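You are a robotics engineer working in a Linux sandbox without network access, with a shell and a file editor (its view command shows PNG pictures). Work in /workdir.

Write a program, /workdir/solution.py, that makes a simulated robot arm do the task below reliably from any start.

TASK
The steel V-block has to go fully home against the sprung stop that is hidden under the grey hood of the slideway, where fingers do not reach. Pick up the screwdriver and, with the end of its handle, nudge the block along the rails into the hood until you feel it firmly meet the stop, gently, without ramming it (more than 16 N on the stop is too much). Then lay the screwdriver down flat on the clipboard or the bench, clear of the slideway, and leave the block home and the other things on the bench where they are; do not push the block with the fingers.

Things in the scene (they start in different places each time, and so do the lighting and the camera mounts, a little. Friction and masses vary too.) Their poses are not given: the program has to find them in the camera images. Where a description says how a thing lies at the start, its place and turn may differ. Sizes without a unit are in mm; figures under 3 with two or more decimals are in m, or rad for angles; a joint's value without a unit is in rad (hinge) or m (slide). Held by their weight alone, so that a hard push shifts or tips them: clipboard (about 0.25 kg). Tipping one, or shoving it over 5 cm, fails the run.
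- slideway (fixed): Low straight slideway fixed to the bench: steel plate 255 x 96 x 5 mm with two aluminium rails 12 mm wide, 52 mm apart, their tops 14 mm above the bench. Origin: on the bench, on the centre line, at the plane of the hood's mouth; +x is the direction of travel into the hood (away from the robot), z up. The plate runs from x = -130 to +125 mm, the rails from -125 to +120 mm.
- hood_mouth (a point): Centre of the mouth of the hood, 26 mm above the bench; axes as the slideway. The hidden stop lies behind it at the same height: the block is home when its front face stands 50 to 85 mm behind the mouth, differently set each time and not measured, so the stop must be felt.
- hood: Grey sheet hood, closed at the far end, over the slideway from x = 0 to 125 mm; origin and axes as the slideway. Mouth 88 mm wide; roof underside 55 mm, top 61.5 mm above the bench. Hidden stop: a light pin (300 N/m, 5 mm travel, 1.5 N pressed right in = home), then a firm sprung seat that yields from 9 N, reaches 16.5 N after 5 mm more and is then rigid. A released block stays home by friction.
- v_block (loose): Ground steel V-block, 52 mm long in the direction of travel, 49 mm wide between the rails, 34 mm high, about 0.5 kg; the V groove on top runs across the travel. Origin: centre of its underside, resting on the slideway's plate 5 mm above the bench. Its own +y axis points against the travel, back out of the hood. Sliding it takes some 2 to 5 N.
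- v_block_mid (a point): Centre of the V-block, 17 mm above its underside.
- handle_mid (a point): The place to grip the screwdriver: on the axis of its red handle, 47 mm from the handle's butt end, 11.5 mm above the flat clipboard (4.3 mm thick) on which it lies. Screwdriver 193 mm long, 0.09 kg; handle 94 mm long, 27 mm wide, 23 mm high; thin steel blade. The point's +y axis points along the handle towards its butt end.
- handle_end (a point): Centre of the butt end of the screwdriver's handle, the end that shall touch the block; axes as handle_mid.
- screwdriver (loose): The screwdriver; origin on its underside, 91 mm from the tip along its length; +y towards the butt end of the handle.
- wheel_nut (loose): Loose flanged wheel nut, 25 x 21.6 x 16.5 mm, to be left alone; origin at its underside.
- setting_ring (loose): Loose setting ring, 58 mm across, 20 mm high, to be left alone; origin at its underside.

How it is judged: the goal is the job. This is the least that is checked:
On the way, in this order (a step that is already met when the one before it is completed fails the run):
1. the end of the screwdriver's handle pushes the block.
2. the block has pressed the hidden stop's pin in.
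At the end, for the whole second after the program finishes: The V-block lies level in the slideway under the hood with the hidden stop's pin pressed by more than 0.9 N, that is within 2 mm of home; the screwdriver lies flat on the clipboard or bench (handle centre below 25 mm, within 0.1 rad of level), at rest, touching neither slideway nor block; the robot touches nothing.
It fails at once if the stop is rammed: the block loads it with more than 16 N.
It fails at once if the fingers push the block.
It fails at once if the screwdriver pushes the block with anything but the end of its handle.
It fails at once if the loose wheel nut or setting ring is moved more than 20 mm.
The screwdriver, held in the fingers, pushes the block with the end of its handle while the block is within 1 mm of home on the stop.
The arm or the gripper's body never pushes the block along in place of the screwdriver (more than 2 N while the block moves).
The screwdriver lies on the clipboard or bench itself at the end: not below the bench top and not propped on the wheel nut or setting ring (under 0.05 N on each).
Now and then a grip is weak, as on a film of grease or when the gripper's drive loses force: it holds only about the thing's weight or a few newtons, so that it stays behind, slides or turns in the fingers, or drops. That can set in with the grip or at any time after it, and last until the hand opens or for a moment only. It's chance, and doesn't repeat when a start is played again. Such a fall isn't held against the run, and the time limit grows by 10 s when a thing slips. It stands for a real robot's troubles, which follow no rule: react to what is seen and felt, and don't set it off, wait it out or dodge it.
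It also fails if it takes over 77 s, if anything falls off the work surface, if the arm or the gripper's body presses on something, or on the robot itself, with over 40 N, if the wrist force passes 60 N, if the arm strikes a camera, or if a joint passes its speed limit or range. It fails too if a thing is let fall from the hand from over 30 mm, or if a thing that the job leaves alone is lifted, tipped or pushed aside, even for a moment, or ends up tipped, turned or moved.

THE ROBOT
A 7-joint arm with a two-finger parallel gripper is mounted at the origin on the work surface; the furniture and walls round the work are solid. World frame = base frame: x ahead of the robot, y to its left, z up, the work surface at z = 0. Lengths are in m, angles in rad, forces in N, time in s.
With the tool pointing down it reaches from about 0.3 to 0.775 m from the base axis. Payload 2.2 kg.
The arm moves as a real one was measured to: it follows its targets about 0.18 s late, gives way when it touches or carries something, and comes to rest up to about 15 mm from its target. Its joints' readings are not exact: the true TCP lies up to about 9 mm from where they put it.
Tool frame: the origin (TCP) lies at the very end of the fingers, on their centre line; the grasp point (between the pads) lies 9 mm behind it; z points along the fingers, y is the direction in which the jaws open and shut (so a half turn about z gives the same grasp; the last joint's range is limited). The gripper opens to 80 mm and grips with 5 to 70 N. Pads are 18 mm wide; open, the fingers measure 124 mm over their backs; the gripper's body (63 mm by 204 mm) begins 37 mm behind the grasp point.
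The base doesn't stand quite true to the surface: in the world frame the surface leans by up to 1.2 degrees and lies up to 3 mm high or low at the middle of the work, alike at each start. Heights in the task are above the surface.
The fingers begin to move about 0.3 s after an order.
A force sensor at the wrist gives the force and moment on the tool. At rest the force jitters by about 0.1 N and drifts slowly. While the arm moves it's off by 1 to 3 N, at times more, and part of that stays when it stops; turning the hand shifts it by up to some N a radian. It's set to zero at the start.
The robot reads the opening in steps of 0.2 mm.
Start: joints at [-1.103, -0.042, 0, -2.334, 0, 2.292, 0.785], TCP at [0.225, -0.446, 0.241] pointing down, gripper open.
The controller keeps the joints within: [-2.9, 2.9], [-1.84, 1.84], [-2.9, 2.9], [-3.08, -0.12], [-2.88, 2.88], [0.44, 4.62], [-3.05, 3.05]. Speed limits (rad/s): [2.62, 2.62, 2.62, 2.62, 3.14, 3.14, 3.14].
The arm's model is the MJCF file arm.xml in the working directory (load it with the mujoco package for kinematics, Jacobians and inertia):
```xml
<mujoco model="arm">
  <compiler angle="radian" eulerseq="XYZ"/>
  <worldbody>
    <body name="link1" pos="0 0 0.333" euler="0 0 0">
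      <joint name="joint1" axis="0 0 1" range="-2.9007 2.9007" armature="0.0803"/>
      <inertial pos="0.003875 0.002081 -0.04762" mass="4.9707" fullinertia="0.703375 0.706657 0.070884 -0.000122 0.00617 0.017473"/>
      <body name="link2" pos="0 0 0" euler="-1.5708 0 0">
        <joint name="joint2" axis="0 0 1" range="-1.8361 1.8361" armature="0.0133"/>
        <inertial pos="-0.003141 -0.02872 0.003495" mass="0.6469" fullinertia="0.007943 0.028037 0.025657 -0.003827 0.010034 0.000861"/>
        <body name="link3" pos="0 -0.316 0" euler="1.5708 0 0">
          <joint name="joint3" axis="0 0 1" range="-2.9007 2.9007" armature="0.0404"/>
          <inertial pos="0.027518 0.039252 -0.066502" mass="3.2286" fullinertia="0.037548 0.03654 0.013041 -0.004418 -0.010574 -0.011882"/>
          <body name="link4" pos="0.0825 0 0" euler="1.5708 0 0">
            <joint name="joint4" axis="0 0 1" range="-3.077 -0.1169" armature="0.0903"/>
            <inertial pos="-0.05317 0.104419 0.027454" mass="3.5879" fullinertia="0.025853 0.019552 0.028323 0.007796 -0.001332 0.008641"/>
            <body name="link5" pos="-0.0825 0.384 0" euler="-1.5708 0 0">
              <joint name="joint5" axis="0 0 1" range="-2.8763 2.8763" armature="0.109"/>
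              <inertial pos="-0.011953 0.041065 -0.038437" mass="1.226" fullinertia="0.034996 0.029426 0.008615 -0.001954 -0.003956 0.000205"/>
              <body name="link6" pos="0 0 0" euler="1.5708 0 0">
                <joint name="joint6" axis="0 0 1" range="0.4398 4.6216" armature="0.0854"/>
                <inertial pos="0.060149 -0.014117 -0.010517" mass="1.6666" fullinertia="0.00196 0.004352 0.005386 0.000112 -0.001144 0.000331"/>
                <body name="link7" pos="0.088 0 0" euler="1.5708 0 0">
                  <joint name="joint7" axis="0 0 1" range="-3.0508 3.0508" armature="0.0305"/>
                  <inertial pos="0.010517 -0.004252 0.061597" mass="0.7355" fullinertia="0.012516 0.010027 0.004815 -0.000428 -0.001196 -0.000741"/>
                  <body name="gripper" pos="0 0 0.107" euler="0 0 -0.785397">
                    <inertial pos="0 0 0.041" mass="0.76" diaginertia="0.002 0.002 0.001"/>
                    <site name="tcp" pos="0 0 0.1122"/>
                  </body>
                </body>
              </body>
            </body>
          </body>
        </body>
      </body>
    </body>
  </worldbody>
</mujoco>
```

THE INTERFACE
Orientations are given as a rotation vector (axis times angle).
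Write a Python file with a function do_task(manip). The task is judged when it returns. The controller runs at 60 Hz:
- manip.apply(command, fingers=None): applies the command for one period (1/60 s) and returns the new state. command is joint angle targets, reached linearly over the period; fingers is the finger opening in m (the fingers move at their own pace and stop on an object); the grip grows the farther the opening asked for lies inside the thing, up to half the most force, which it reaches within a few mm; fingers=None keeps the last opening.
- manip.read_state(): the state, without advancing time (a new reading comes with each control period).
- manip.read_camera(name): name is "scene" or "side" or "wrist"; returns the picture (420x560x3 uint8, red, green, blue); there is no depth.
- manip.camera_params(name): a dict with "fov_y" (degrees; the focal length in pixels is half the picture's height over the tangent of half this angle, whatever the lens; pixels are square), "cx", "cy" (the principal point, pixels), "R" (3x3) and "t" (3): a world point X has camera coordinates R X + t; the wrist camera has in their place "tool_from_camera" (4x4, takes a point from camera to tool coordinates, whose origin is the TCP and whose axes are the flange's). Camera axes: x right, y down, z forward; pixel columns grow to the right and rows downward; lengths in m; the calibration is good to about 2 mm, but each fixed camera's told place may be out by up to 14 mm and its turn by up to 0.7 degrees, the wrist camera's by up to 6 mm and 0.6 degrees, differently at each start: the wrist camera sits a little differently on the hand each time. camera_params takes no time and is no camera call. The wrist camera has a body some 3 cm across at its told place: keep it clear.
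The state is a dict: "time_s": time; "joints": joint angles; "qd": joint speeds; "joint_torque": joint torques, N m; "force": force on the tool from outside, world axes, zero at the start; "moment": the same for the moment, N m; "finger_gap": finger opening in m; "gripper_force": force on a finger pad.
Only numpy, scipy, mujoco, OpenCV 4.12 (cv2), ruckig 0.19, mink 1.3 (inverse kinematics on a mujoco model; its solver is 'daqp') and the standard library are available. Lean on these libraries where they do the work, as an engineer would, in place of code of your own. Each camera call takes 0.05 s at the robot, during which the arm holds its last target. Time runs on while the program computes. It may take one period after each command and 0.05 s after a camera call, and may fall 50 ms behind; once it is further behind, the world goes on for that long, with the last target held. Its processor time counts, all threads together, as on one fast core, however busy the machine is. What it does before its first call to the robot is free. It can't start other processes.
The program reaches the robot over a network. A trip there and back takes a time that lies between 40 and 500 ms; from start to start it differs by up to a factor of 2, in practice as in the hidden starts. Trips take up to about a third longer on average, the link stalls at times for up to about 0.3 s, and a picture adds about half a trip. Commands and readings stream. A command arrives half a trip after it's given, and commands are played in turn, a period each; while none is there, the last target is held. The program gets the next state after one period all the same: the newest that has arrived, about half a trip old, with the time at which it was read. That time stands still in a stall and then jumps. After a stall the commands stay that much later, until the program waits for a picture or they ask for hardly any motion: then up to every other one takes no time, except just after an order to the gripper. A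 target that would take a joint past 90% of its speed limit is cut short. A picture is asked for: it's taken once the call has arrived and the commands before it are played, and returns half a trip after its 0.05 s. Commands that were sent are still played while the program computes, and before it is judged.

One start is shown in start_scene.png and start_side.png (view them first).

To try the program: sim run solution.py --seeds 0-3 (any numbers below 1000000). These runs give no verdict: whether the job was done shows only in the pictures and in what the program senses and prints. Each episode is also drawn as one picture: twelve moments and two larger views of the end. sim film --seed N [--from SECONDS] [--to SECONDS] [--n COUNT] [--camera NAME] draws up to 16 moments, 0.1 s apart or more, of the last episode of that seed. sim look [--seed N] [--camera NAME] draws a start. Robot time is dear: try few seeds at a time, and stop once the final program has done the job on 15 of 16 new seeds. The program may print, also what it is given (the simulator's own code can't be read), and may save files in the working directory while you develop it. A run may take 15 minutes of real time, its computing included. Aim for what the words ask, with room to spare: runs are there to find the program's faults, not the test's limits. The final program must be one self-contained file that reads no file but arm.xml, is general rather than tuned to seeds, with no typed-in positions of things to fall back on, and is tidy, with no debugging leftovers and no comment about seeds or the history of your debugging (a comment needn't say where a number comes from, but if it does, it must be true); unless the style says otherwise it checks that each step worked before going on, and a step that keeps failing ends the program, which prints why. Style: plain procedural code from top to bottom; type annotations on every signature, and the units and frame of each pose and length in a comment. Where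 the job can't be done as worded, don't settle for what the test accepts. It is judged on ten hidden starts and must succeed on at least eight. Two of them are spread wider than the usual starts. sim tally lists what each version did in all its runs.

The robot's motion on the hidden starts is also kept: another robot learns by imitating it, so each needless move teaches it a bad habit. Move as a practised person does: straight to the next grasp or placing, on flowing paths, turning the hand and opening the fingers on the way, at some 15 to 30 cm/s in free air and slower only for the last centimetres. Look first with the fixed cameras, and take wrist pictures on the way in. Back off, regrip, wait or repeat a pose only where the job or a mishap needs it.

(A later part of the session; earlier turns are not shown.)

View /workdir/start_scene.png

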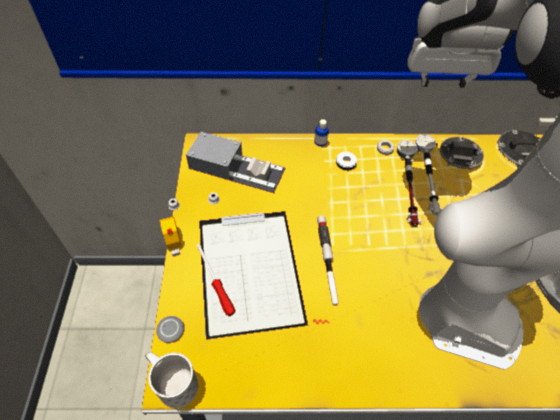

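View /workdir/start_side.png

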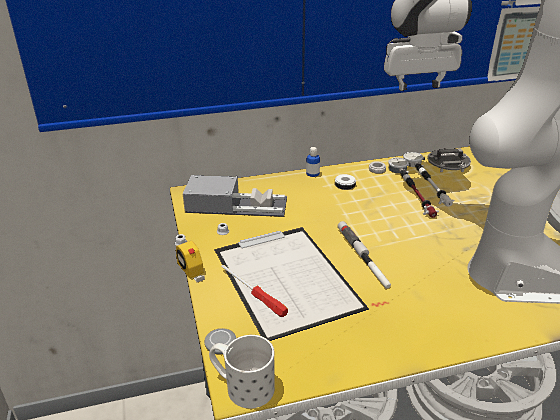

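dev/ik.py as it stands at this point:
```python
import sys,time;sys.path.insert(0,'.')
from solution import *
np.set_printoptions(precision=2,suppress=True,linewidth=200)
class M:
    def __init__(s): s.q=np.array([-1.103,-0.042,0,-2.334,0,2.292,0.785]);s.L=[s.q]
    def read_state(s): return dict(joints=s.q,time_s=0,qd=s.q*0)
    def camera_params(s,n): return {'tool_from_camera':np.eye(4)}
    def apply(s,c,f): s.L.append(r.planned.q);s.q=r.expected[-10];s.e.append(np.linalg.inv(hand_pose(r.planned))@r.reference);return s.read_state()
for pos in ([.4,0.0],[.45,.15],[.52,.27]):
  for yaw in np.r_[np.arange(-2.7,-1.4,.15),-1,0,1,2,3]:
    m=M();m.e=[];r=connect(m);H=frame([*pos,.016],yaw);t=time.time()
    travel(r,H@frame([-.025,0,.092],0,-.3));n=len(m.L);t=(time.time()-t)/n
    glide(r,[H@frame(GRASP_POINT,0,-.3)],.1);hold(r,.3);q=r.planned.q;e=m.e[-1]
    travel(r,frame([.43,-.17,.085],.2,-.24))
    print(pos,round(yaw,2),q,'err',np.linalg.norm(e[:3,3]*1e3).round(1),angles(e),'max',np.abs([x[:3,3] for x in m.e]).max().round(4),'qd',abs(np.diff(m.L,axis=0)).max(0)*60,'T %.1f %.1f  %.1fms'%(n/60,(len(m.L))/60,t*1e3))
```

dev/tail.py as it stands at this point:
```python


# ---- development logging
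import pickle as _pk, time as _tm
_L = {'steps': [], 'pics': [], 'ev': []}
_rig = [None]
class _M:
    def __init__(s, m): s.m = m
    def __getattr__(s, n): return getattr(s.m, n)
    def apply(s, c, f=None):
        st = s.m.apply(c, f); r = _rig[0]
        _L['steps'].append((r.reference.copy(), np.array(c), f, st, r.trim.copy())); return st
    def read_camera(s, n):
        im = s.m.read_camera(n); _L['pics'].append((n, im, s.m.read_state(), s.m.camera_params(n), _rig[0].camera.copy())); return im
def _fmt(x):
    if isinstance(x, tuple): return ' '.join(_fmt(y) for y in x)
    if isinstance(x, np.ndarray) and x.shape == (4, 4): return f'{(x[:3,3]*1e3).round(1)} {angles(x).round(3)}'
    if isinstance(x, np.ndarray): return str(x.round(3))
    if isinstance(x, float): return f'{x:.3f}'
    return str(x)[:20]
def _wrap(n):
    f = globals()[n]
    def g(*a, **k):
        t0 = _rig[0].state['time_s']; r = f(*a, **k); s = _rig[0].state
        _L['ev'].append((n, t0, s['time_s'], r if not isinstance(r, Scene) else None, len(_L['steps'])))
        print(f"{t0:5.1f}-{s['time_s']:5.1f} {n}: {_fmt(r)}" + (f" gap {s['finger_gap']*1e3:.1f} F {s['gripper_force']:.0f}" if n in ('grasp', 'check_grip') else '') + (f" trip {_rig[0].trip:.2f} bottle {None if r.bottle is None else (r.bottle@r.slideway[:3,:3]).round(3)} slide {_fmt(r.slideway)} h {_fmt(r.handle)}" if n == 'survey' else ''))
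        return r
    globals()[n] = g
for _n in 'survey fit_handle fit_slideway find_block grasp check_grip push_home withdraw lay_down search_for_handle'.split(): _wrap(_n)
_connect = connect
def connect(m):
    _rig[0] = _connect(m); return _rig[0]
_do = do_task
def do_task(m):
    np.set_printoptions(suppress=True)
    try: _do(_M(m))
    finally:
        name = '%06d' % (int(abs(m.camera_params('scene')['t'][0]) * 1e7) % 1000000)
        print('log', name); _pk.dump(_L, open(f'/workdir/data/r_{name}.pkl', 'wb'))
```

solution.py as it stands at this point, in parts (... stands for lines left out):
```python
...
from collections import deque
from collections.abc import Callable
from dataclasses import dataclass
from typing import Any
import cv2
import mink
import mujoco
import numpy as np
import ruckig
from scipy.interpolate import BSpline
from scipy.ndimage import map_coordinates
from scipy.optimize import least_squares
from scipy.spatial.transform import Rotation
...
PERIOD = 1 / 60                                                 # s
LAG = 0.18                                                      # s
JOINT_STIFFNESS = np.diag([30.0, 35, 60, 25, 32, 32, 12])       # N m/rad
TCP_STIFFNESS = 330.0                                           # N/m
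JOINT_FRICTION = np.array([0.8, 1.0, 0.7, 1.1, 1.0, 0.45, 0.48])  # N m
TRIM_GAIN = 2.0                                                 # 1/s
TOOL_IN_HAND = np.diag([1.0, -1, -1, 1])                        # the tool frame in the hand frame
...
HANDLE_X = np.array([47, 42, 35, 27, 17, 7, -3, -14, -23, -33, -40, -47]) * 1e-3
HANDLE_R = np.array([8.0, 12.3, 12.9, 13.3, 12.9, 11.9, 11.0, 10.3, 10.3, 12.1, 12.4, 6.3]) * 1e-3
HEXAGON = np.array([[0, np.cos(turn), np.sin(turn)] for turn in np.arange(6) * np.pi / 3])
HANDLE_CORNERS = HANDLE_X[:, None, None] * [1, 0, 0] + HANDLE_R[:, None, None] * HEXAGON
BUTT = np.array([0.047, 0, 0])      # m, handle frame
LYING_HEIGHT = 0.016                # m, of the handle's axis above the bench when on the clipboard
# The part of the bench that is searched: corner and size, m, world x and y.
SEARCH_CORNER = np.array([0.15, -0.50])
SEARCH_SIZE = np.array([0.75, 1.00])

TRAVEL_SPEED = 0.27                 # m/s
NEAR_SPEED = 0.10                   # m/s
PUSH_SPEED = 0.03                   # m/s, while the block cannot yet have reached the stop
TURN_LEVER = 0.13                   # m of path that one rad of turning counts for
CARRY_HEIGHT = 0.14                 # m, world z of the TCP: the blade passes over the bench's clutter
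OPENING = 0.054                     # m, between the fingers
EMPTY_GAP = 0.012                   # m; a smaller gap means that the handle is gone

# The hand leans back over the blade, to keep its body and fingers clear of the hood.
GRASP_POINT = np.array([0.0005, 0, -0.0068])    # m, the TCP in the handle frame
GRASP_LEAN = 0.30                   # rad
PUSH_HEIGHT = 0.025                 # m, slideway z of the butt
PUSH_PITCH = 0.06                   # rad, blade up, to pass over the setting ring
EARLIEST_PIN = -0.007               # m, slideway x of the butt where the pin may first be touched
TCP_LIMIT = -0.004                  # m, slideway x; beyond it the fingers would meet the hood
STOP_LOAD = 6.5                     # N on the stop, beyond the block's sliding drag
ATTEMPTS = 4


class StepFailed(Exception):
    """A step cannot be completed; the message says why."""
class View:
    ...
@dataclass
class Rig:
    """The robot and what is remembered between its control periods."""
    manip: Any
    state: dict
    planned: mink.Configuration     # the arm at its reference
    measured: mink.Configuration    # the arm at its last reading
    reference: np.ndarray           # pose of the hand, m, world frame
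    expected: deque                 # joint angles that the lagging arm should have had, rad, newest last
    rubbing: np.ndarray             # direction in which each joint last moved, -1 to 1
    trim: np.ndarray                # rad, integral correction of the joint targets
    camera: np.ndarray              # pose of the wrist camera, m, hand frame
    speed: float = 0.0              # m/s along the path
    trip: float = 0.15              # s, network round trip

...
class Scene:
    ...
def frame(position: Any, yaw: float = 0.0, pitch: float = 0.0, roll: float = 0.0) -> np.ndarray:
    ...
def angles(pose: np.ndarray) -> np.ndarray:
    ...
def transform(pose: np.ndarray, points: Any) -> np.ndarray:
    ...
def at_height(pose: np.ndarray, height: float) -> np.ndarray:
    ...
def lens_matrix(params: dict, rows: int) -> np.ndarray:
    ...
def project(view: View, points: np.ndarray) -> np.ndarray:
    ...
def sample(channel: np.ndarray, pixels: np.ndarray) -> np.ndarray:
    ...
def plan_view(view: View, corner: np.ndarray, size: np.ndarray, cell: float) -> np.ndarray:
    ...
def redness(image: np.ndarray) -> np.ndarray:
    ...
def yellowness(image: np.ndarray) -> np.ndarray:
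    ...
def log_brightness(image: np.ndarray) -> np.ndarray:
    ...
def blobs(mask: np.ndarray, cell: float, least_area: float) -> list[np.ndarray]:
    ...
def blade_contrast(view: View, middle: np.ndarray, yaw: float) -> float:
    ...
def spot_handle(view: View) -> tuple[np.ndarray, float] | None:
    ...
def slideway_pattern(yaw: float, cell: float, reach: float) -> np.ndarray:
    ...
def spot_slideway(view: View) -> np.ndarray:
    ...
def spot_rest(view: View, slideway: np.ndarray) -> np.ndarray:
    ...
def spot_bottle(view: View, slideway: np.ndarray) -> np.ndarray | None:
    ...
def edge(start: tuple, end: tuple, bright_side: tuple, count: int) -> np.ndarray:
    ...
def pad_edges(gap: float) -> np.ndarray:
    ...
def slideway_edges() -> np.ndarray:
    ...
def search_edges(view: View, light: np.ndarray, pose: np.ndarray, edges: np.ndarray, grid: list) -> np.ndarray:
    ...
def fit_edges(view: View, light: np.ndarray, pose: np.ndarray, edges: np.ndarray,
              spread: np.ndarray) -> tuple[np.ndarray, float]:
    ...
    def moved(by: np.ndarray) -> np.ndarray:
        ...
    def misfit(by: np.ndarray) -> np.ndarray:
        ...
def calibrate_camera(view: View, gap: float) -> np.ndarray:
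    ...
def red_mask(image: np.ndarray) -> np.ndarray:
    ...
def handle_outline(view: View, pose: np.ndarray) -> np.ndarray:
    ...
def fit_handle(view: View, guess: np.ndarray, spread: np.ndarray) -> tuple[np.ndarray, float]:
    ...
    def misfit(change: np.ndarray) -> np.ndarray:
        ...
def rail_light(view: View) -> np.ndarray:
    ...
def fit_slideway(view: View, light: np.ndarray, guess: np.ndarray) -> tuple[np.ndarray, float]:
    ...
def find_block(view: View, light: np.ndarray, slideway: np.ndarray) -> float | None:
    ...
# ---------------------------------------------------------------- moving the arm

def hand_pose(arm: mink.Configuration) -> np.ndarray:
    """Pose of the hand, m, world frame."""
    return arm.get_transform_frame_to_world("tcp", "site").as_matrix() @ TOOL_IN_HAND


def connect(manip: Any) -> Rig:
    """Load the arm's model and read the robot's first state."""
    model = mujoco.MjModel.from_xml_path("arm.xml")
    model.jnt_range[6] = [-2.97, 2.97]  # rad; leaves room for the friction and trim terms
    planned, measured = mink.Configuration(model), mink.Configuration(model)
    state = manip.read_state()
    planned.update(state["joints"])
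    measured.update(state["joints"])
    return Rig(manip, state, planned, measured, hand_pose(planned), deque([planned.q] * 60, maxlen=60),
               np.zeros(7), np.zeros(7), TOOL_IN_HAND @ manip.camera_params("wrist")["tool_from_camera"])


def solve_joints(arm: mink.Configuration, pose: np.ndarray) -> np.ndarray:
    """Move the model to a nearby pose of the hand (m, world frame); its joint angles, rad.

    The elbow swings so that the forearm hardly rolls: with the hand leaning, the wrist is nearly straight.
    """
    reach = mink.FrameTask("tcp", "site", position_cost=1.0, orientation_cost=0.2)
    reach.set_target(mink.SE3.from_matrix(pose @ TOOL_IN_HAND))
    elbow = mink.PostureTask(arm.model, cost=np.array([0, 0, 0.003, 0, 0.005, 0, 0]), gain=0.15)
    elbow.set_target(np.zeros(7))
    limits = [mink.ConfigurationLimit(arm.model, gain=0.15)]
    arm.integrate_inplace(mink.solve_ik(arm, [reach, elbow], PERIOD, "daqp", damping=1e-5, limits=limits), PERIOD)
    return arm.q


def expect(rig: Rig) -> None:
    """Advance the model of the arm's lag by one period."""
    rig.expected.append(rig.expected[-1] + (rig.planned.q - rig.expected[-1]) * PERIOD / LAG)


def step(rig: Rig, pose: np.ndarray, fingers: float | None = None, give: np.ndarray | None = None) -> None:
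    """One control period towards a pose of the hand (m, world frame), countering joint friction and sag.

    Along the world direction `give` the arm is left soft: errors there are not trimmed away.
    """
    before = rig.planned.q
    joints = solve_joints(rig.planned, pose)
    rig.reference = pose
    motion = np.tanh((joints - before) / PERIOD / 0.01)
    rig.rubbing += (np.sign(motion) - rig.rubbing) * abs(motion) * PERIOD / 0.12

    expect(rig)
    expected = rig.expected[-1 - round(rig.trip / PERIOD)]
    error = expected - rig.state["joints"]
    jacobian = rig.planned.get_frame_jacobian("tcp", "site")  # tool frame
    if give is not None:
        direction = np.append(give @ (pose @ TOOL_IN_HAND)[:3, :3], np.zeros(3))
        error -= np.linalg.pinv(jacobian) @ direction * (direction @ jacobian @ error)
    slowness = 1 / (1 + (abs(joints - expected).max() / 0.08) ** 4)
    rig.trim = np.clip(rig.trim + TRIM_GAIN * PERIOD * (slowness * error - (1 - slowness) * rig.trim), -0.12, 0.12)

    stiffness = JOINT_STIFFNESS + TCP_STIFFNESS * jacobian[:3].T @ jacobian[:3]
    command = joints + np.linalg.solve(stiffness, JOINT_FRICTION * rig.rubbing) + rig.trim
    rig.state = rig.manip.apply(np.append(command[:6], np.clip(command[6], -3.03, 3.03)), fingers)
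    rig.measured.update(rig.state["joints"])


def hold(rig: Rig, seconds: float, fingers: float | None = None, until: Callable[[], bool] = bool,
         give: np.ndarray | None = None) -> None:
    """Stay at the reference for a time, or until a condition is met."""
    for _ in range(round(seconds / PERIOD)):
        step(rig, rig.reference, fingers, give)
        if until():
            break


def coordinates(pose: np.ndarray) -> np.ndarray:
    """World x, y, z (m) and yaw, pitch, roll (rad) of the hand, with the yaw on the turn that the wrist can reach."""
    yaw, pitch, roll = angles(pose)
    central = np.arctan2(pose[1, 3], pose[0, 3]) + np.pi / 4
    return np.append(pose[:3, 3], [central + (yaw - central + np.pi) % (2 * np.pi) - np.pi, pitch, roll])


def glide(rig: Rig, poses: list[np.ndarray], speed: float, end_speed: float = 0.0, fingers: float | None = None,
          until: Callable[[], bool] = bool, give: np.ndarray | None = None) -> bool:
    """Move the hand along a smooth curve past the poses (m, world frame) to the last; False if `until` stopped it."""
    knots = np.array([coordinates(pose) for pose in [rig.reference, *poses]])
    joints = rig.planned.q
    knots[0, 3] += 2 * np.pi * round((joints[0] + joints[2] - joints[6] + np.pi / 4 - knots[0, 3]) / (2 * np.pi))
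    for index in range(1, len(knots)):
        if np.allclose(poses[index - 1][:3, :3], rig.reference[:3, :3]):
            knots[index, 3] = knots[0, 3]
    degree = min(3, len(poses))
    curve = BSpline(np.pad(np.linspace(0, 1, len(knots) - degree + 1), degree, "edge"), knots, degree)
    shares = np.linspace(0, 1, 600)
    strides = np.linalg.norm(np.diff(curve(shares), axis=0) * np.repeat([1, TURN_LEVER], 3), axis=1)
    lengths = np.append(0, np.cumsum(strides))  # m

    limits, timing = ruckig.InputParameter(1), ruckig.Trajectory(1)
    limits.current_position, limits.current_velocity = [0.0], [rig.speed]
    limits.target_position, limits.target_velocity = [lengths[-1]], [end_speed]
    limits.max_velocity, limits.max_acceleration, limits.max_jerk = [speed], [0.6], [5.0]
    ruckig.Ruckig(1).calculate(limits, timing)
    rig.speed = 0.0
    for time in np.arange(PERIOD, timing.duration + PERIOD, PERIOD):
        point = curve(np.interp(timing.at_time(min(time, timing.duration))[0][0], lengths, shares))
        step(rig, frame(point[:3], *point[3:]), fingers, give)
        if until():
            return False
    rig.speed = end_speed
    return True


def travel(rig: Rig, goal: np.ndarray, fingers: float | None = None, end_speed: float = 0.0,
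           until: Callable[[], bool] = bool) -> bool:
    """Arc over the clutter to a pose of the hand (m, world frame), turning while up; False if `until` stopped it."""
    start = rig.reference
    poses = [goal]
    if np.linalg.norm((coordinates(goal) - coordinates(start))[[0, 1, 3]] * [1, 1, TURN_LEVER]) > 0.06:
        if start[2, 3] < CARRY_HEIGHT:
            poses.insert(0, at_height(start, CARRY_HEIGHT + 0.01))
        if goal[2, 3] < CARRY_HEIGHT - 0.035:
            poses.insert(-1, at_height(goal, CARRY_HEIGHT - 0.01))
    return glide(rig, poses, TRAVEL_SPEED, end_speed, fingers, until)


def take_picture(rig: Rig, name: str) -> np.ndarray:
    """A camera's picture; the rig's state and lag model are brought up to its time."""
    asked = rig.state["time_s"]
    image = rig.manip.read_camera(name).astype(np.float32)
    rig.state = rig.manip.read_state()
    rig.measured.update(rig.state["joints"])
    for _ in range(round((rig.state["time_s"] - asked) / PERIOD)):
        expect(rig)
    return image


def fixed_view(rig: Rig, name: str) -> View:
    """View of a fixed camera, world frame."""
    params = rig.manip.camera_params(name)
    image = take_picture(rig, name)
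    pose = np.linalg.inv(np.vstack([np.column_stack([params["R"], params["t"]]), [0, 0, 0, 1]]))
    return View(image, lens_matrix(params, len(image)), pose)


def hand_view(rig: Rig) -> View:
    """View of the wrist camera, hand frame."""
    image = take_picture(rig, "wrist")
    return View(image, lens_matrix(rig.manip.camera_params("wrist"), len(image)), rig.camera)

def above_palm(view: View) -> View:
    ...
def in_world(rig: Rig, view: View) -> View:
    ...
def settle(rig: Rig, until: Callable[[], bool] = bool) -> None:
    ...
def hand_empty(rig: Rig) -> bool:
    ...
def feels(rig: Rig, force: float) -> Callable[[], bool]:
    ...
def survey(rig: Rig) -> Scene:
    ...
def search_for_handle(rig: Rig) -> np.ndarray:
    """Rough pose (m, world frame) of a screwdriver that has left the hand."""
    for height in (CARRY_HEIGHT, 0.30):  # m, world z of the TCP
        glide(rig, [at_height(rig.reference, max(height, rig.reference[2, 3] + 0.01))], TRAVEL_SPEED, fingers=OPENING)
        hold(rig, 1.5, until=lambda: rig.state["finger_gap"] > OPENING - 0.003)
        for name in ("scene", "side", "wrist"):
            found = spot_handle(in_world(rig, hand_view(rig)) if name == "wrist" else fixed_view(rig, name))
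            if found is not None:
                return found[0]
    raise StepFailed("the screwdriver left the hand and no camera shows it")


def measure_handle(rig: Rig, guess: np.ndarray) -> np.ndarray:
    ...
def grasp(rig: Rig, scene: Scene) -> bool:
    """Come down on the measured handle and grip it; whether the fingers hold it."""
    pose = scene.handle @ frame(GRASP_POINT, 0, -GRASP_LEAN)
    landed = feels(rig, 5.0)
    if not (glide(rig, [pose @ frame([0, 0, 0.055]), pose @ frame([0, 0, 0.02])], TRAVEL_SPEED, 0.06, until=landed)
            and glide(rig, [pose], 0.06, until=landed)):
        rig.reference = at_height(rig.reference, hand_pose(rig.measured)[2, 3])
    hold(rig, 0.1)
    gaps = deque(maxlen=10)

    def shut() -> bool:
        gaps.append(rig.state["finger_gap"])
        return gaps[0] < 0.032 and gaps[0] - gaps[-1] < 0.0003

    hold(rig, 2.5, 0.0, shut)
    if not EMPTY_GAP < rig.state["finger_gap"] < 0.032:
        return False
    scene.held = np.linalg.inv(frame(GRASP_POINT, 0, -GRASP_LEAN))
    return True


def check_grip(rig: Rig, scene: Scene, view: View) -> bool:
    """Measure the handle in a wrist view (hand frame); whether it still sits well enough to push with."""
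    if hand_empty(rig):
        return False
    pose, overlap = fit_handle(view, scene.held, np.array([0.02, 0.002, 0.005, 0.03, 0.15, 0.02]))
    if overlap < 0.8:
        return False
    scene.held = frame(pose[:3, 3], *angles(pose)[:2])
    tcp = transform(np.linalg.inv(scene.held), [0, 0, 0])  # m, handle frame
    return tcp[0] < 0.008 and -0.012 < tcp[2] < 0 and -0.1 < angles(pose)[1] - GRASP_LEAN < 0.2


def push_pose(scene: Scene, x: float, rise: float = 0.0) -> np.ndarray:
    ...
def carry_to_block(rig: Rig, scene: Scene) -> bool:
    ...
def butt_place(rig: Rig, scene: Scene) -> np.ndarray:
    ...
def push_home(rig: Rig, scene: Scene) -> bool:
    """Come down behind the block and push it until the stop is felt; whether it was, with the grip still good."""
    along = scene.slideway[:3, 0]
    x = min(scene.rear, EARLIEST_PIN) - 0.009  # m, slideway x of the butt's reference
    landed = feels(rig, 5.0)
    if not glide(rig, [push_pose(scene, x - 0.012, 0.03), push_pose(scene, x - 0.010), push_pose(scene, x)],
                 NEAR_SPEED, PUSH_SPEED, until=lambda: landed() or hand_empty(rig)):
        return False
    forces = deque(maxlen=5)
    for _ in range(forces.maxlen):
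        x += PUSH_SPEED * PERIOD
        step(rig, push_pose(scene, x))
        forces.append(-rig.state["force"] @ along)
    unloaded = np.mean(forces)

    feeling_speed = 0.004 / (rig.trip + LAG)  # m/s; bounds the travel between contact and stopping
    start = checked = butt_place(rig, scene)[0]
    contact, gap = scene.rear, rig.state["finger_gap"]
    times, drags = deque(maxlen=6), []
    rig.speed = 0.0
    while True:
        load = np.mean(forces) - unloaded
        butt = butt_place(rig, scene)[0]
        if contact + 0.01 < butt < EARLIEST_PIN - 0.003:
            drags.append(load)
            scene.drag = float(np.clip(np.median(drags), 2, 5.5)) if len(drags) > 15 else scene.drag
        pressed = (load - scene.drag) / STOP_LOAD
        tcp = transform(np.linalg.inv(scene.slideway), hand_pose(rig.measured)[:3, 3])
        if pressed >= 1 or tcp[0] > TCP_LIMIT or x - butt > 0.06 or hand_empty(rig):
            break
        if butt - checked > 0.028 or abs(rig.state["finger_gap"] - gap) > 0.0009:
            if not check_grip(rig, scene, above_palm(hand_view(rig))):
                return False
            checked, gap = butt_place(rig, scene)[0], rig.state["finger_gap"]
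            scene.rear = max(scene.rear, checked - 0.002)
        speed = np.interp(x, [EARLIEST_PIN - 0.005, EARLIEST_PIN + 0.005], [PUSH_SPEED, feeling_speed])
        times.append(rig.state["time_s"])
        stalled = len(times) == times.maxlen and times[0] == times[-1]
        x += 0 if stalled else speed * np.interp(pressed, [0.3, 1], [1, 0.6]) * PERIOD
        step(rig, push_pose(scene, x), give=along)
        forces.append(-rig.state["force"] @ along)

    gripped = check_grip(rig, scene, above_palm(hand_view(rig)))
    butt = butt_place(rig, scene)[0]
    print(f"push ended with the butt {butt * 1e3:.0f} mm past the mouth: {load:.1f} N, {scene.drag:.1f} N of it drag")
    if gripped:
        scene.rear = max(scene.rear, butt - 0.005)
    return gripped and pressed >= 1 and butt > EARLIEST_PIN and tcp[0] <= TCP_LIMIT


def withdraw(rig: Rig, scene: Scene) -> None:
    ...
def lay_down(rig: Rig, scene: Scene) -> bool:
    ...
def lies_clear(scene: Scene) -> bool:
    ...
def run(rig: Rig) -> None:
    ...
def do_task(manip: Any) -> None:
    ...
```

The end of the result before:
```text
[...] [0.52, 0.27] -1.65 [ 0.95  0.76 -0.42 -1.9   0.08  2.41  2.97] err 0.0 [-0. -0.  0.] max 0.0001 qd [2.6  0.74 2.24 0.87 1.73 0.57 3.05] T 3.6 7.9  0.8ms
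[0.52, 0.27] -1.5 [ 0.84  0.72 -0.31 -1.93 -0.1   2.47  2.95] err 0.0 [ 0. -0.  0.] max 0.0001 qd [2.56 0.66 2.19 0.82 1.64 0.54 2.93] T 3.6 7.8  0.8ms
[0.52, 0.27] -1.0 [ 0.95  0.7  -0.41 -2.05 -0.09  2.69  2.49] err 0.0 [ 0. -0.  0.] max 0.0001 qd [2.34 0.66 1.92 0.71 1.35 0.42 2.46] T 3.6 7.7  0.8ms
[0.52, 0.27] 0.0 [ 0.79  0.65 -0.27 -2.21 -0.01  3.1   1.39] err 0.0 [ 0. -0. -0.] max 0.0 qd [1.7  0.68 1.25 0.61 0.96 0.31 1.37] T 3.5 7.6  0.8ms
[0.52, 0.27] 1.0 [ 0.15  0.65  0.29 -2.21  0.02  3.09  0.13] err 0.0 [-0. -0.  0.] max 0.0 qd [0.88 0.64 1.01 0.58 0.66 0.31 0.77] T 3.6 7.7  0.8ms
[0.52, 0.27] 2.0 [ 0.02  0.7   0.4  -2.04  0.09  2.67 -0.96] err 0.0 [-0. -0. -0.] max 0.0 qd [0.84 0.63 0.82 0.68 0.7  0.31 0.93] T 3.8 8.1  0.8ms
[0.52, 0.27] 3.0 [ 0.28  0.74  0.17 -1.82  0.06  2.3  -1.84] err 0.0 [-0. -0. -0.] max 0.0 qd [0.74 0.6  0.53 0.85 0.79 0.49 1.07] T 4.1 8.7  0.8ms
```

```bash
cd /workdir; python - <<'E'
s=open('solution.py').read()
a=s.index('def connect');b=s.index('def take_picture')
s=s[:a]+'''def connect(manip: Any) -> Rig:
    """Load the arm's model and read the robot's first state."""
    model = mujoco.MjModel.from_xml_path("arm.xml")
    model.jnt_range[6] = [-2.95, 2.95]  # rad; leaves room for the friction and trim terms
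    planned, measured = mink.Configuration(model), mink.Configuration(model)
    state = manip.read_state()
    planned.update(state["joints"])
    measured.update(state["joints"])
    return Rig(manip, state, planned, measured, mink.Configuration(model), deque([planned.q] * 60, maxlen=60),
               np.zeros(7), np.zeros(7), TOOL_IN_HAND @ manip.camera_params("wrist")["tool_from_camera"])


def solve_joints(rig: Rig, pose: np.ndarray, start: np.ndarray, rounds: int = 6,
                 straighten: bool = False) -> np.ndarray:
    """Joint angles (rad) near `start` for a pose of the hand (m, world frame).

    With `straighten`, the hand's sideways lean is shared between the elbow's swing and the forearm's roll.
    """
    tasks = [mink.FrameTask("tcp", "site", position_cost=1.0, orientation_cost=0.3, lm_damping=0.3)]
    tasks[0].set_target(mink.SE3.from_matrix(pose @ TOOL_IN_HAND))
    if straighten:
        tasks.append(mink.PostureTask(rig.spare.model, cost=np.array([0, 0, 0.01, 0, 0.01, 0, 0]), gain=0.5))
        tasks[1].set_target(np.zeros(7))
    limits = [mink.ConfigurationLimit(rig.spare.model)]
    rig.spare.update(start)
    for _ in range(rounds):
        rig.spare.integrate_inplace(mink.solve_ik(rig.spare, tasks, 1.0, "daqp", damping=1e-4, limits=limits), 1.0)
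    return rig.spare.q


def choose_joints(rig: Rig, pose: np.ndarray) -> np.ndarray:
    """A comfortable set of joint angles (rad) for a downward pose of the hand (m, world frame)."""
    bearing = np.arctan2(pose[1, 3], pose[0, 3])
    wrist = (bearing + np.pi / 4 - angles(pose)[0] + np.pi) % (2 * np.pi) - np.pi
    choices = []
    for turn in [wrist] + [-wrist] * bool(abs(wrist) > 2.4):
        start = np.array([bearing, 0.4, 0, -2.2, 0, 2.6, np.clip(turn, -2.9, 2.9)])
        joints = solve_joints(rig, pose, solve_joints(rig, pose, start, 15, straighten=True), 3)
        if np.allclose(hand_pose(rig.spare), pose, atol=0.01):
            choices.append(joints)
    if not choices:
        raise StepFailed(f"the hand cannot reach {pose[:3, 3].round(3)}")
    return min(choices, key=lambda joints: np.linalg.norm((joints - rig.planned.q) * [2, 2, 2, 2, 1, 1, 1]))


def expect(rig: Rig) -> None:
    """Advance the model of the arm's lag by one period."""
    rig.expected.append(rig.expected[-1] + (rig.planned.q - rig.expected[-1]) * PERIOD / LAG)


def step(rig: Rig, joints: np.ndarray, fingers: float | None = None, give: np.ndarray | None = None) -> None:
    """One control period towards joint angles (rad), countering joint friction and sag.

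    Along the world direction `give` the arm is left soft: errors there are not trimmed away.
    """
    motion = np.tanh((joints - rig.planned.q) / PERIOD / 0.01)
    rig.rubbing += (np.sign(motion) - rig.rubbing) * abs(motion) * PERIOD / 0.12
    rig.planned.update(joints)

    expect(rig)
    expected = rig.expected[-1 - round(rig.trip / PERIOD)]
    error = expected - rig.state["joints"]
    jacobian = rig.planned.get_frame_jacobian("tcp", "site")  # tool frame
    if give is not None:
        direction = np.append(give @ (hand_pose(rig.planned) @ TOOL_IN_HAND)[:3, :3], np.zeros(3))
        error -= np.linalg.pinv(jacobian) @ direction * (direction @ jacobian @ error)
    slowness = 1 / (1 + (abs(joints - expected).max() / 0.08) ** 4)
    rig.trim = np.clip(rig.trim + TRIM_GAIN * PERIOD * (slowness * error - (1 - slowness) * rig.trim), -0.12, 0.12)

    stiffness = JOINT_STIFFNESS + TCP_STIFFNESS * jacobian[:3].T @ jacobian[:3]
    command = joints + np.linalg.solve(stiffness, JOINT_FRICTION * rig.rubbing) + rig.trim
    rig.state = rig.manip.apply(np.append(command[:6], np.clip(command[6], -3.02, 3.02)), fingers)
    rig.measured.update(rig.state["joints"])


def hold(rig: Rig, seconds: float, fingers: float | None = None, until: Callable[[], bool] = bool) -> None:
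    """Stay in place for a time, or until a condition is met."""
    for _ in range(round(seconds / PERIOD)):
        step(rig, rig.planned.q, fingers)
        if until():
            break


def follow(rig: Rig, knots: list[np.ndarray], speed: float, end_speed: float = 0.0, fingers: float | None = None,
           until: Callable[[], bool] = bool, give: np.ndarray | None = None) -> bool:
    """Move along a smooth curve past sets of joint angles (rad) to the last; False if `until` stopped it."""
    degree = min(3, len(knots))
    curve = BSpline(np.pad(np.linspace(0, 1, len(knots) - degree + 2), degree, "edge"), [rig.planned.q, *knots], degree)
    shares = np.linspace(0, 1, 120)
    places = []  # m, world frame
    for joints in curve(shares):
        rig.spare.update(joints)
        places.append(rig.spare.data.site("tcp").xpos.copy())
    strides = np.linalg.norm(np.diff(np.hstack([places, TURN_LEVER * curve(shares)]), axis=0), 4, axis=1)
    lengths = np.append(0, np.cumsum(np.maximum(strides, np.linalg.norm(np.diff(places, axis=0), axis=1))))

    limits, timing = ruckig.InputParameter(1), ruckig.Trajectory(1)
    limits.current_position, limits.current_velocity = [0.0], [min(rig.speed, np.sqrt(0.3 * lengths[-1]))]
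    limits.target_position, limits.target_velocity = [lengths[-1]], [end_speed]
    limits.max_velocity, limits.max_acceleration, limits.max_jerk = [speed], [0.6], [6.0]
    ruckig.Ruckig(1).calculate(limits, timing)
    rig.speed = 0.0
    for time in np.arange(PERIOD, timing.duration + PERIOD, PERIOD):
        covered = timing.at_time(min(time, timing.duration))[0][0]
        step(rig, curve(np.interp(covered, lengths, shares)), fingers, give)
        if until():
            return False
    rig.speed = end_speed
    return True


def glide(rig: Rig, poses: list[np.ndarray], speed: float, end_speed: float = 0.0, fingers: float | None = None,
          until: Callable[[], bool] = bool, give: np.ndarray | None = None) -> bool:
    """Move the hand past nearby poses (m, world frame) to the last; False if `until` stopped it."""
    knots = [rig.planned.q]
    for pose in poses:
        knots.append(solve_joints(rig, pose, knots[-1]))
    return follow(rig, knots[1:], speed, end_speed, fingers, until, give)


def travel(rig: Rig, goal: np.ndarray, fingers: float | None = None, end_speed: float = 0.0,
           until: Callable[[], bool] = bool) -> bool:
    """Arc over the clutter to a pose of the hand (m, world frame), turning while up; False if `until` stopped it."""
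    start = hand_pose(rig.planned)
    way = goal[:3, 3] - start[:3, 3]
    if np.linalg.norm(way[:2]) < 0.06 and start[:3, 0] @ goal[:3, 0] > 0.9:
        return glide(rig, [goal], TRAVEL_SPEED, end_speed, fingers, until)
    # A low hand rises before it turns; a high one first heads straight for the goal, away from the wall.
    leave = at_height(start, CARRY_HEIGHT + 0.02) if start[2, 3] < CARRY_HEIGHT + 0.02 else frame(0.3 * way) @ start
    knots = [solve_joints(rig, leave, rig.planned.q), choose_joints(rig, goal)]
    if goal[2, 3] < CARRY_HEIGHT - 0.04:
        knots.insert(1, solve_joints(rig, at_height(goal, CARRY_HEIGHT - 0.01), knots[1]))
    return follow(rig, knots, TRAVEL_SPEED, end_speed, fingers, until)


'''+s[b:]
s=s.replace("    reference: np.ndarray           # pose of the hand, m, world frame\n","    spare: mink.Configuration       # the arm for working out paths\n")
s=s.replace("GRASP_LEAN = 0.30 ","GRASP_LEAN = 0.26 ").replace("[0.0005, 0, -0.0068]","[-0.001, 0, -0.0072]").replace("TCP_LIMIT = -0.004","TCP_LIMIT = -0.006").replace("TURN_LEVER = 0.13                   # m of path that one rad of turning counts for","TURN_LEVER = 0.15                   # m of path that one rad of a joint's turning counts for")
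s=s.replace('''        glide(rig, [at_height(rig.reference, max(height, rig.reference[2, 3] + 0.01))], TRAVEL_SPEED, fingers=OPENING)
''','''        hand = hand_pose(rig.planned)
        glide(rig, [at_height(hand, max(height, hand[2, 3] + 0.01))], TRAVEL_SPEED, fingers=OPENING)
''')
s=s.replace("        rig.reference = at_height(rig.reference, hand_pose(rig.measured)[2, 3])\n","        glide(rig, [at_height(pose, hand_pose(rig.measured)[2, 3])], NEAR_SPEED)\n")
s=s.replace("step(rig, push_pose(scene, x))","step(rig, solve_joints(rig, push_pose(scene, x), rig.planned.q, 2))").replace("step(rig, push_pose(scene, x), give=along)","step(rig, solve_joints(rig, push_pose(scene, x), rig.planned.q, 2), give=along)")
s=s.replace("tcp[0] < 0.008","tcp[0] < 0.005")
open('solution.py','w').write(s)
E
sed -i 's/r.reference.copy()/hand_pose(r.planned)/' dev/tail.py
cat > dev/ik.py <<'E'
import sys,time;sys.path.insert(0,'.')
from solution import *
np.set_printoptions(precision=2,suppress=True,linewidth=220)
class M:
    def __init__(s): s.q=np.array([-1.103,-0.042,0,-2.334,0,2.292,0.785]);s.L=[s.q];s.H=[]
    def read_state(s): return dict(joints=s.q,time_s=0,qd=s.q*0)
    def camera_params(s,n): return {'tool_from_camera':np.eye(4)}
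    def apply(s,c,f): s.L.append(r.planned.q);s.q=r.expected[-10];s.H.append(hand_pose(r.measured));return s.read_state()
body=np.array([[x,y,z] for x in(-.032,.032) for y in (-.102,.102) for z in (.046,.13)]+[[.088,0,.1]])
G=frame(GRASP_POINT,0,-GRASP_LEAN);held=np.linalg.inv(G)
for pos in ([.39,0.0],[.45,.15],[.52,.27],[.39,.27]):
  for yaw in np.r_[np.arange(-2.7,-1.4,.2),-1,-.5,0,1,2,3]:
    m=M();r=connect(m);H=frame([*pos,.016],yaw)
    travel(r,H@frame([-.025,0,.092],0,-GRASP_LEAN));n=len(m.L);q0=r.planned.q
    glide(r,[H@G@frame([0,0,.05]),H@G],.15);hold(r,.5);q=r.planned.q;e=np.linalg.inv(hand_pose(r.planned))@H@G;n1=len(m.L)
    S=frame([.5,-.2,0],.3);sc=Scene(H,S,None,None,held)
    travel(r,push_pose(sc,-.112,.062));hold(r,.5);n2=len(m.L)
    glide(r,[push_pose(sc,-.09)],.1);qa=r.planned.q
    for x in np.arange(-.09,.05,.0005): step(r,solve_joints(r,push_pose(sc,x),r.planned.q,2))
    wall=max((transform(h,body)@[.5,-.866,0]).max() for h in m.H)-(transform(m.H[0],body)@[.5,-.866,0]).max()
    tips=np.array([transform(h@held,[-.146,0,0]) for h in m.H[n1:n2]]);mv=np.linalg.norm(tips[:,:2]-tips[0,:2],axis=1)
    print(pos,'%5.2f'%yaw,q0[[0,2,4,6]],q[[0,2,4,6]],'err %.1f'%np.linalg.norm(e[:3,3]*1e3),'qd',abs(np.diff(m.L,axis=0)).max(0)*60,'T %.1f %.1f wall %.3f'%(n/60,(n2-n1)/60,wall),'tipz',np.interp([.01,.03,.06,.1],np.maximum.accumulate(mv),tips[:,2]),'min %.3f'%tips[mv>.1,2].min())
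print(qa,r.planned.q)
t=time.time();choose_joints(r,H@G);print(time.time()-t)
E
python dev/ik.py
```

```text
[0.39, 0.0] -2.70 [ 0.08 -0.03 -0.14 -2.63] [ 0.08 -0.05 -0.19 -2.6 ] err 0.0 qd [0.77 0.69 0.25 0.31 0.58 0.5  1.73] T 3.0 2.5 wall 0.000 tipz [0.04 0.06 0.08 0.1 ] min 0.099
[0.39, 0.0] -2.50 [ 0.11 -0.04 -0.2  -2.75] [ 0.11 -0.08 -0.28 -2.7 ] err 0.0 qd [0.77 0.7  0.26 0.32 0.65 0.47 1.73] T 3.0 2.5 wall 0.000 tipz [0.04 0.06 0.08 0.1 ] min 0.099
[0.39, 0.0] -2.30 [ 0.14 -0.04 -0.27 -2.88] [ 0.13 -0.1  -0.38 -2.79] err 0.0 qd [0.76 0.71 0.28 0.33 0.75 0.44 1.74] T 3.1 2.6 wall 0.000 tipz [0.04 0.06 0.08 0.1 ] min 0.096
[0.39, 0.0] -2.10 [-0.41  0.51 -0.41 -2.95] [-0.37  0.34 -0.83 -2.65] err 0.0 qd [1.18 0.69 1.25 0.34 1.25 0.43 1.73] T 3.1 2.7 wall 0.000 tipz [0.02 0.03 0.05 0.08] min 0.077
[0.39, 0.0] -1.90 [-1.16  1.24 -0.66 -2.95] [-0.84  0.77 -1.2  -2.6 ] err 0.0 qd [1.21 0.53 1.12 0.35 1.62 0.45 1.72] T 3.1 2.7 wall 0.000 tipz [0.04 0.06 0.08 0.08] min 0.085
[0.39, 0.0] -1.70 [-1.38  1.44 -0.93 -2.95] [-0.92  0.84 -1.33 -2.7 ] err 0.0 qd [1.03 0.4  1.   0.35 1.55 0.49 1.71] T 3.1 2.7 wall 0.000 tipz [0.04 0.05 0.06 0.05] min 0.044
[0.39, 0.0] -1.50 [ 0.12 -0.02 -0.57  2.9 ] [ 0.51 -0.47 -0.6   2.95] err 0.0 qd [0.72 0.72 0.74 0.38 0.6  0.6  1.77] T 2.6 3.2 wall 0.000 tipz [0.06 0.09 0.11 0.14] min 0.099
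[0.39, 0.0] -1.00 [-0.02  0.05 -0.77  2.54] [ 0.52 -0.58 -1.17  2.95] err 0.0 qd [0.8  0.74 0.84 0.43 0.91 0.6  1.75] T 2.5 3.2 wall 0.000 tipz [0.03 0.07 0.1  0.13] min 0.099
[0.39, 0.0] -0.50 [-0.27  0.18 -0.89  2.08] [-0.44  0.26 -1.89  2.95] err 0.0 qd [0.5  0.52 0.18 0.48 1.44 0.44 1.73] T 2.5 3.2 wall 0.000 tipz [0.04 0.07 0.11 0.13] min 0.099
[0.39, 0.0]  0.00 [-0.    0.   -0.    0.79] [-0.    0.    0.    0.79] err 0.0 qd [0.86 0.89 0.27 0.45 0.58 0.93 1.46] T 2.4 2.3 wall 0.000 tipz [0.05 0.08 0.1  0.12] min 0.100
[0.39, 0.0]  1.00 [ 0.02 -0.05  0.77 -0.97] [ 0.03  0.08  1.46 -1.56] err 0.0 qd [0.82 0.72 0.2  0.38 1.34 0.35 1.47] T 2.5 2.4 wall 0.000 tipz [0.04 0.09 0.12 0.13] min 0.099
[0.39, 0.0]  2.00 [-0.16  0.05  0.38 -1.65] [-0.15  0.13  0.56 -1.79] err 0.0 qd [0.73 0.69 0.19 0.33 0.28 0.49 1.63] T 2.5 2.3 wall 0.000 tipz [0.05 0.08 0.1  0.11] min 0.099
[0.39, 0.0]  3.00 [-0.03  0.01  0.04 -2.27] [-0.03  0.02  0.06 -2.28] err 0.0 qd [0.76 0.67 0.23 0.3  0.47 0.57 1.7 ] T 2.8 2.4 wall 0.000 tipz [0.04 0.06 0.08 0.1 ] min 0.099
[0.45, 0.15] -2.70 [ 0.35 -0.01 -0.03 -2.44] [ 0.35 -0.02 -0.03 -2.44] err 0.0 qd [0.75 0.55 0.17 0.29 0.37 0.45 1.53] T 3.3 2.9 wall 0.000 tipz [0.04 0.06 0.07 0.09] min 0.090
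[0.45, 0.15] -2.50 [ 0.39 -0.03 -0.08 -2.58] [ 0.38 -0.04 -0.09 -2.57] err 0.0 qd [0.77 0.55 0.18 0.28 0.39 0.44 1.56] T 3.4 2.9 wall 0.000 tipz [0.04 0.06 0.07 0.09] min 0.091
[0.45, 0.15] -2.30 [ 0.43 -0.05 -0.13 -2.72] [ 0.42 -0.07 -0.15 -2.7 ] err 0.0 qd [0.78 0.56 0.2  0.28 0.42 0.43 1.58] T 3.4 2.9 wall 0.000 tipz [0.04 0.06 0.07 0.09] min 0.092
[0.45, 0.15] -2.10 [ 0.47 -0.07 -0.18 -2.86] [ 0.46 -0.09 -0.22 -2.83] err 0.0 qd [0.79 0.56 0.21 0.29 0.45 0.41 1.6 ] T 3.5 2.9 wall 0.000 tipz [0.04 0.06 0.07 0.09] min 0.093
[0.45, 0.15] -1.90 [ 0.34  0.07 -0.3  -2.95] [ 0.34  0.01 -0.4  -2.88] err 0.0 qd [1.06 0.53 0.7  0.29 0.55 0.4  1.61] T 3.5 3.0 wall 0.000 tipz [0.04 0.06 0.08 0.1 ] min 0.098
[0.45, 0.15] -1.70 [-0.16  0.58 -0.56 -2.95] [-0.1   0.42 -0.82 -2.78] err 0.0 qd [1.08 0.5  0.82 0.3  0.91 0.42 1.58] T 3.5 2.9 wall 0.000 tipz [0.04 0.06 0.08 0.09] min 0.093
[0.45, 0.15] -1.50 [ 0.8  -0.36 -0.27  2.95] [ 0.73 -0.34 -0.22  2.92] err 0.0 qd [0.89 0.61 0.32 0.31 0.43 0.38 1.67] T 3.2 3.3 wall 0.000 tipz [0.05 0.08 0.1  0.12] min 0.099
[0.45, 0.15] -1.00 [ 0.58 -0.17 -0.51  2.65] [ 0.57 -0.24 -0.64  2.77] err 0.0 qd [0.75 0.58 0.25 0.34 0.61 0.39 1.64] T 3.1 3.2 wall 0.000 tipz [0.05 0.07 0.09 0.12] min 0.099
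[0.45, 0.15] -0.50 [ 0.55 -0.2  -0.64  2.23] [ 0.61 -0.33 -0.83  2.43] err 0.0 qd [0.81 0.62 0.31 0.36 0.81 0.46 1.59] T 3.1 3.1 wall 0.000 tipz [0.04 0.07 0.09 0.11] min 0.099
[0.45, 0.15]  0.00 [ 0.55 -0.27 -0.48  1.55] [ 0.59 -0.33 -0.51  1.62] err 0.0 qd [0.95 0.65 0.37 0.38 0.63 0.56 1.4 ] T 3.1 2.9 wall 0.000 tipz [0.04 0.07 0.09 0.11] min 0.099
[0.45, 0.15]  1.00 [ 0.1   0.22  0.64 -0.51] [ 0.02  0.37  0.84 -0.72] err 0.0 qd [0.62 0.66 0.22 0.33 0.49 0.5  0.91] T 3.0 2.9 wall 0.000 tipz [0.05 0.07 0.1  0.11] min 0.099
[0.45, 0.15]  2.00 [ 0.07  0.14  0.4  -1.34] [ 0.09  0.19  0.48 -1.41] err 0.0 qd [0.61 0.56 0.18 0.3  0.18 0.36 1.25] T 3.0 2.9 wall 0.000 tipz [0.05 0.07 0.09 0.1 ] min 0.099
[0.45, 0.15]  3.00 [ 0.22  0.05  0.12 -2.03] [ 0.23  0.06  0.14 -2.05] err 0.0 qd [0.68 0.54 0.17 0.27 0.29 0.45 1.44] T 3.2 2.9 wall 0.000 tipz [0.04 0.06 0.08 0.09] min 0.094
[0.52, 0.27] -2.70 [ 0.47  0.    0.01 -2.33] [ 0.47  0.    0.01 -2.33] err 0.0 qd [0.62 0.48 0.19 0.41 0.28 0.44 1.32] T 3.8 3.4 wall 0.000 tipz [0.04 0.05 0.07 0.09] min 0.088
[0.52, 0.27] -2.50 [ 0.51 -0.02 -0.03 -2.48] [ 0.51 -0.02 -0.03 -2.48] err 0.0 qd [0.64 0.48 0.19 0.41 0.3  0.43 1.36] T 3.8 3.4 wall 0.000 tipz [0.04 0.05 0.07 0.09] min 0.087
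[0.52, 0.27] -2.30 [ 0.55 -0.04 -0.07 -2.64] [ 0.54 -0.05 -0.07 -2.64] err 0.0 qd [0.66 0.48 0.19 0.41 0.31 0.43 1.39] T 3.8 3.4 wall 0.000 tipz [0.04 0.05 0.07 0.09] min 0.088
[0.52, 0.27] -2.10 [ 0.59 -0.07 -0.11 -2.8 ] [ 0.58 -0.07 -0.11 -2.79] err 0.0 qd [0.67 0.48 0.19 0.4  0.33 0.42 1.43] T 3.9 3.4 wall 0.000 tipz [0.04 0.05 0.07 0.09] min 0.089
[0.52, 0.27] -1.90 [ 0.62 -0.08 -0.15 -2.95] [ 0.6  -0.09 -0.16 -2.94] err 0.0 qd [0.67 0.48 0.19 0.38 0.36 0.4  1.46] T 3.9 3.4 wall 0.000 tipz [0.04 0.05 0.07 0.09] min 0.090
[0.52, 0.27] -1.70 [ 0.29  0.3  -0.43 -2.95] [ 0.3   0.23 -0.52 -2.89] err 0.0 qd [0.63 0.47 0.28 0.39 0.49 0.4  1.46] T 3.9 3.4 wall 0.000 tipz [0.04 0.06 0.07 0.09] min 0.094
[0.52, 0.27] -1.50 [ 0.84 -0.29 -0.11  2.95] [ 0.79 -0.27 -0.09  2.94] err 0.0 qd [0.74 0.49 0.26 0.32 0.34 0.34 1.57] T 3.7 3.6 wall 0.000 tipz [0.05 0.07 0.09 0.11] min 0.099
[0.52, 0.27] -1.00 [ 0.76 -0.2  -0.3   2.61] [ 0.72 -0.21 -0.3   2.62] err 0.0 qd [0.74 0.49 0.23 0.29 0.43 0.29 1.51] T 3.7 3.5 wall 0.000 tipz [0.04 0.07 0.09 0.11] min 0.099
[0.52, 0.27] -0.50 [ 0.79 -0.25 -0.32  2.14] [ 0.74 -0.24 -0.31  2.14] err 0.0 qd [0.78 0.49 0.26 0.29 0.45 0.29 1.34] T 3.6 3.4 wall 0.000 tipz [0.04 0.06 0.08 0.1 ] min 0.099
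[0.52, 0.27]  0.00 [ 0.73 -0.23 -0.22  1.52] [ 0.68 -0.19 -0.19  1.5 ] err 0.0 qd [0.77 0.5  0.24 0.3  0.41 0.33 1.09] T 3.6 3.4 wall 0.000 tipz [0.04 0.06 0.08 0.1 ] min 0.099
[0.52, 0.27]  1.00 [ 0.21  0.24  0.23 -0.  ] [0.27 0.2  0.2  0.01] err 0.0 qd [0.56 0.49 0.21 0.28 0.22 0.33 0.48] T 3.5 3.4 wall 0.000 tipz [0.04 0.07 0.09 0.11] min 0.099
[0.52, 0.27]  2.00 [ 0.2   0.19  0.29 -1.07] [ 0.24  0.2   0.3  -1.08] err 0.0 qd [0.53 0.47 0.21 0.3  0.18 0.31 0.93] T 3.5 3.4 wall 0.000 tipz [0.04 0.06 0.08 0.1 ] min 0.099
[0.52, 0.27]  3.00 [ 0.35  0.07  0.12 -1.87] [ 0.37  0.08  0.12 -1.88] err 0.0 qd [0.56 0.47 0.2  0.39 0.24 0.42 1.2 ] T 3.7 3.4 wall 0.000 tipz [0.04 0.06 0.07 0.09] min 0.090
[0.39, 0.27] -2.70 [ 0.57  0.02  0.04 -2.24] [ 0.57  0.02  0.05 -2.25] err 0.0 qd [0.7  0.48 0.17 0.33 0.27 0.38 1.36] T 3.6 3.3 wall 0.000 tipz [0.04 0.05 0.07 0.09] min 0.086
[0.39, 0.27] -2.50 [ 0.61 -0.   -0.01 -2.38] [ 0.61 -0.   -0.01 -2.38] err 0.0 qd [0.72 0.48 0.17 0.33 0.29 0.38 1.4 ] T 3.6 3.3 wall 0.000 tipz [0.04 0.05 0.07 0.09] min 0.087
[0.39, 0.27] -2.30 [ 0.66 -0.03 -0.06 -2.52] [ 0.65 -0.03 -0.07 -2.51] err 0.0 qd [0.74 0.49 0.16 0.33 0.31 0.37 1.43] T 3.7 3.4 wall 0.000 tipz [0.04 0.05 0.07 0.08] min 0.086
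[0.39, 0.27] -2.10 [ 0.7  -0.05 -0.11 -2.66] [ 0.69 -0.06 -0.13 -2.65] err 0.0 qd [0.77 0.49 0.16 0.34 0.34 0.36 1.46] T 3.7 3.4 wall 0.000 tipz [0.04 0.05 0.07 0.08] min 0.086
[0.39, 0.27] -1.90 [ 0.74 -0.07 -0.16 -2.8 ] [ 0.73 -0.08 -0.19 -2.78] err 0.0 qd [0.78 0.49 0.16 0.34 0.36 0.35 1.49] T 3.8 3.4 wall 0.000 tipz [0.04 0.05 0.07 0.09] min 0.087
[0.39, 0.27] -1.70 [ 0.77 -0.08 -0.22 -2.94] [ 0.76 -0.11 -0.25 -2.91] err 0.0 qd [0.84 0.5  0.34 0.35 0.4  0.35 1.52] T 3.8 3.4 wall 0.000 tipz [0.04 0.05 0.07 0.09] min 0.089
[0.39, 0.27] -1.50 [ 0.33  0.37 -0.45 -2.95] [ 0.36  0.25 -0.66 -2.81] err 0.0 qd [1.09 0.44 0.79 0.36 0.6  0.34 1.48] T 3.8 3.4 wall 0.000 tipz [0.04 0.06 0.08 0.09] min 0.092
[0.39, 0.27] -1.00 [ 0.86 -0.15 -0.42  2.86] [ 0.84 -0.2  -0.51  2.93] err 0.0 qd [0.75 0.52 0.2  0.37 0.48 0.36 1.55] T 3.6 3.5 wall 0.000 tipz [0.04 0.07 0.09 0.11] min 0.099
[0.39, 0.27] -0.50 [ 0.85 -0.18 -0.58  2.49] [ 0.87 -0.28 -0.73  2.63] err 0.0 qd [0.8  0.55 0.25 0.39 0.64 0.38 1.48] T 3.5 3.5 wall 0.000 tipz [0.04 0.06 0.09 0.11] min 0.099
[0.39, 0.27]  0.00 [ 0.82 -0.23 -0.63  1.99] [ 0.92 -0.38 -0.81  2.2 ] err 0.0 qd [0.88 0.59 0.29 0.41 0.73 0.46 1.29] T 3.5 3.4 wall 0.000 tipz [0.04 0.06 0.08 0.1 ] min 0.099
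[0.39, 0.27]  1.00 [ 0.38  0.26  0.54 -0.11] [ 0.3   0.37  0.62 -0.23] err 0.0 qd [0.62 0.61 0.19 0.39 0.29 0.52 0.56] T 3.4 3.3 wall 0.000 tipz [0.04 0.07 0.09 0.11] min 0.099
[0.39, 0.27]  2.00 [ 0.35  0.16  0.49 -1.14] [ 0.36  0.23  0.6  -1.24] err 0.0 qd [0.61 0.52 0.18 0.36 0.19 0.36 1.01] T 3.4 3.3 wall 0.000 tipz [0.05 0.07 0.08 0.1 ] min 0.099
[0.39, 0.27]  3.00 [ 0.45  0.08  0.19 -1.84] [ 0.46  0.1   0.22 -1.86] err 0.0 qd [0.63 0.48 0.17 0.33 0.21 0.36 1.25] T 3.5 3.3 wall 0.000 tipz [0.04 0.06 0.07 0.09] min 0.090
[-0.86  0.39  0.32 -2.59  0.62  3.08 -0.71] [-0.43  0.52  0.08 -2.3   0.48  2.96 -0.35]
0.003856182098388672
```

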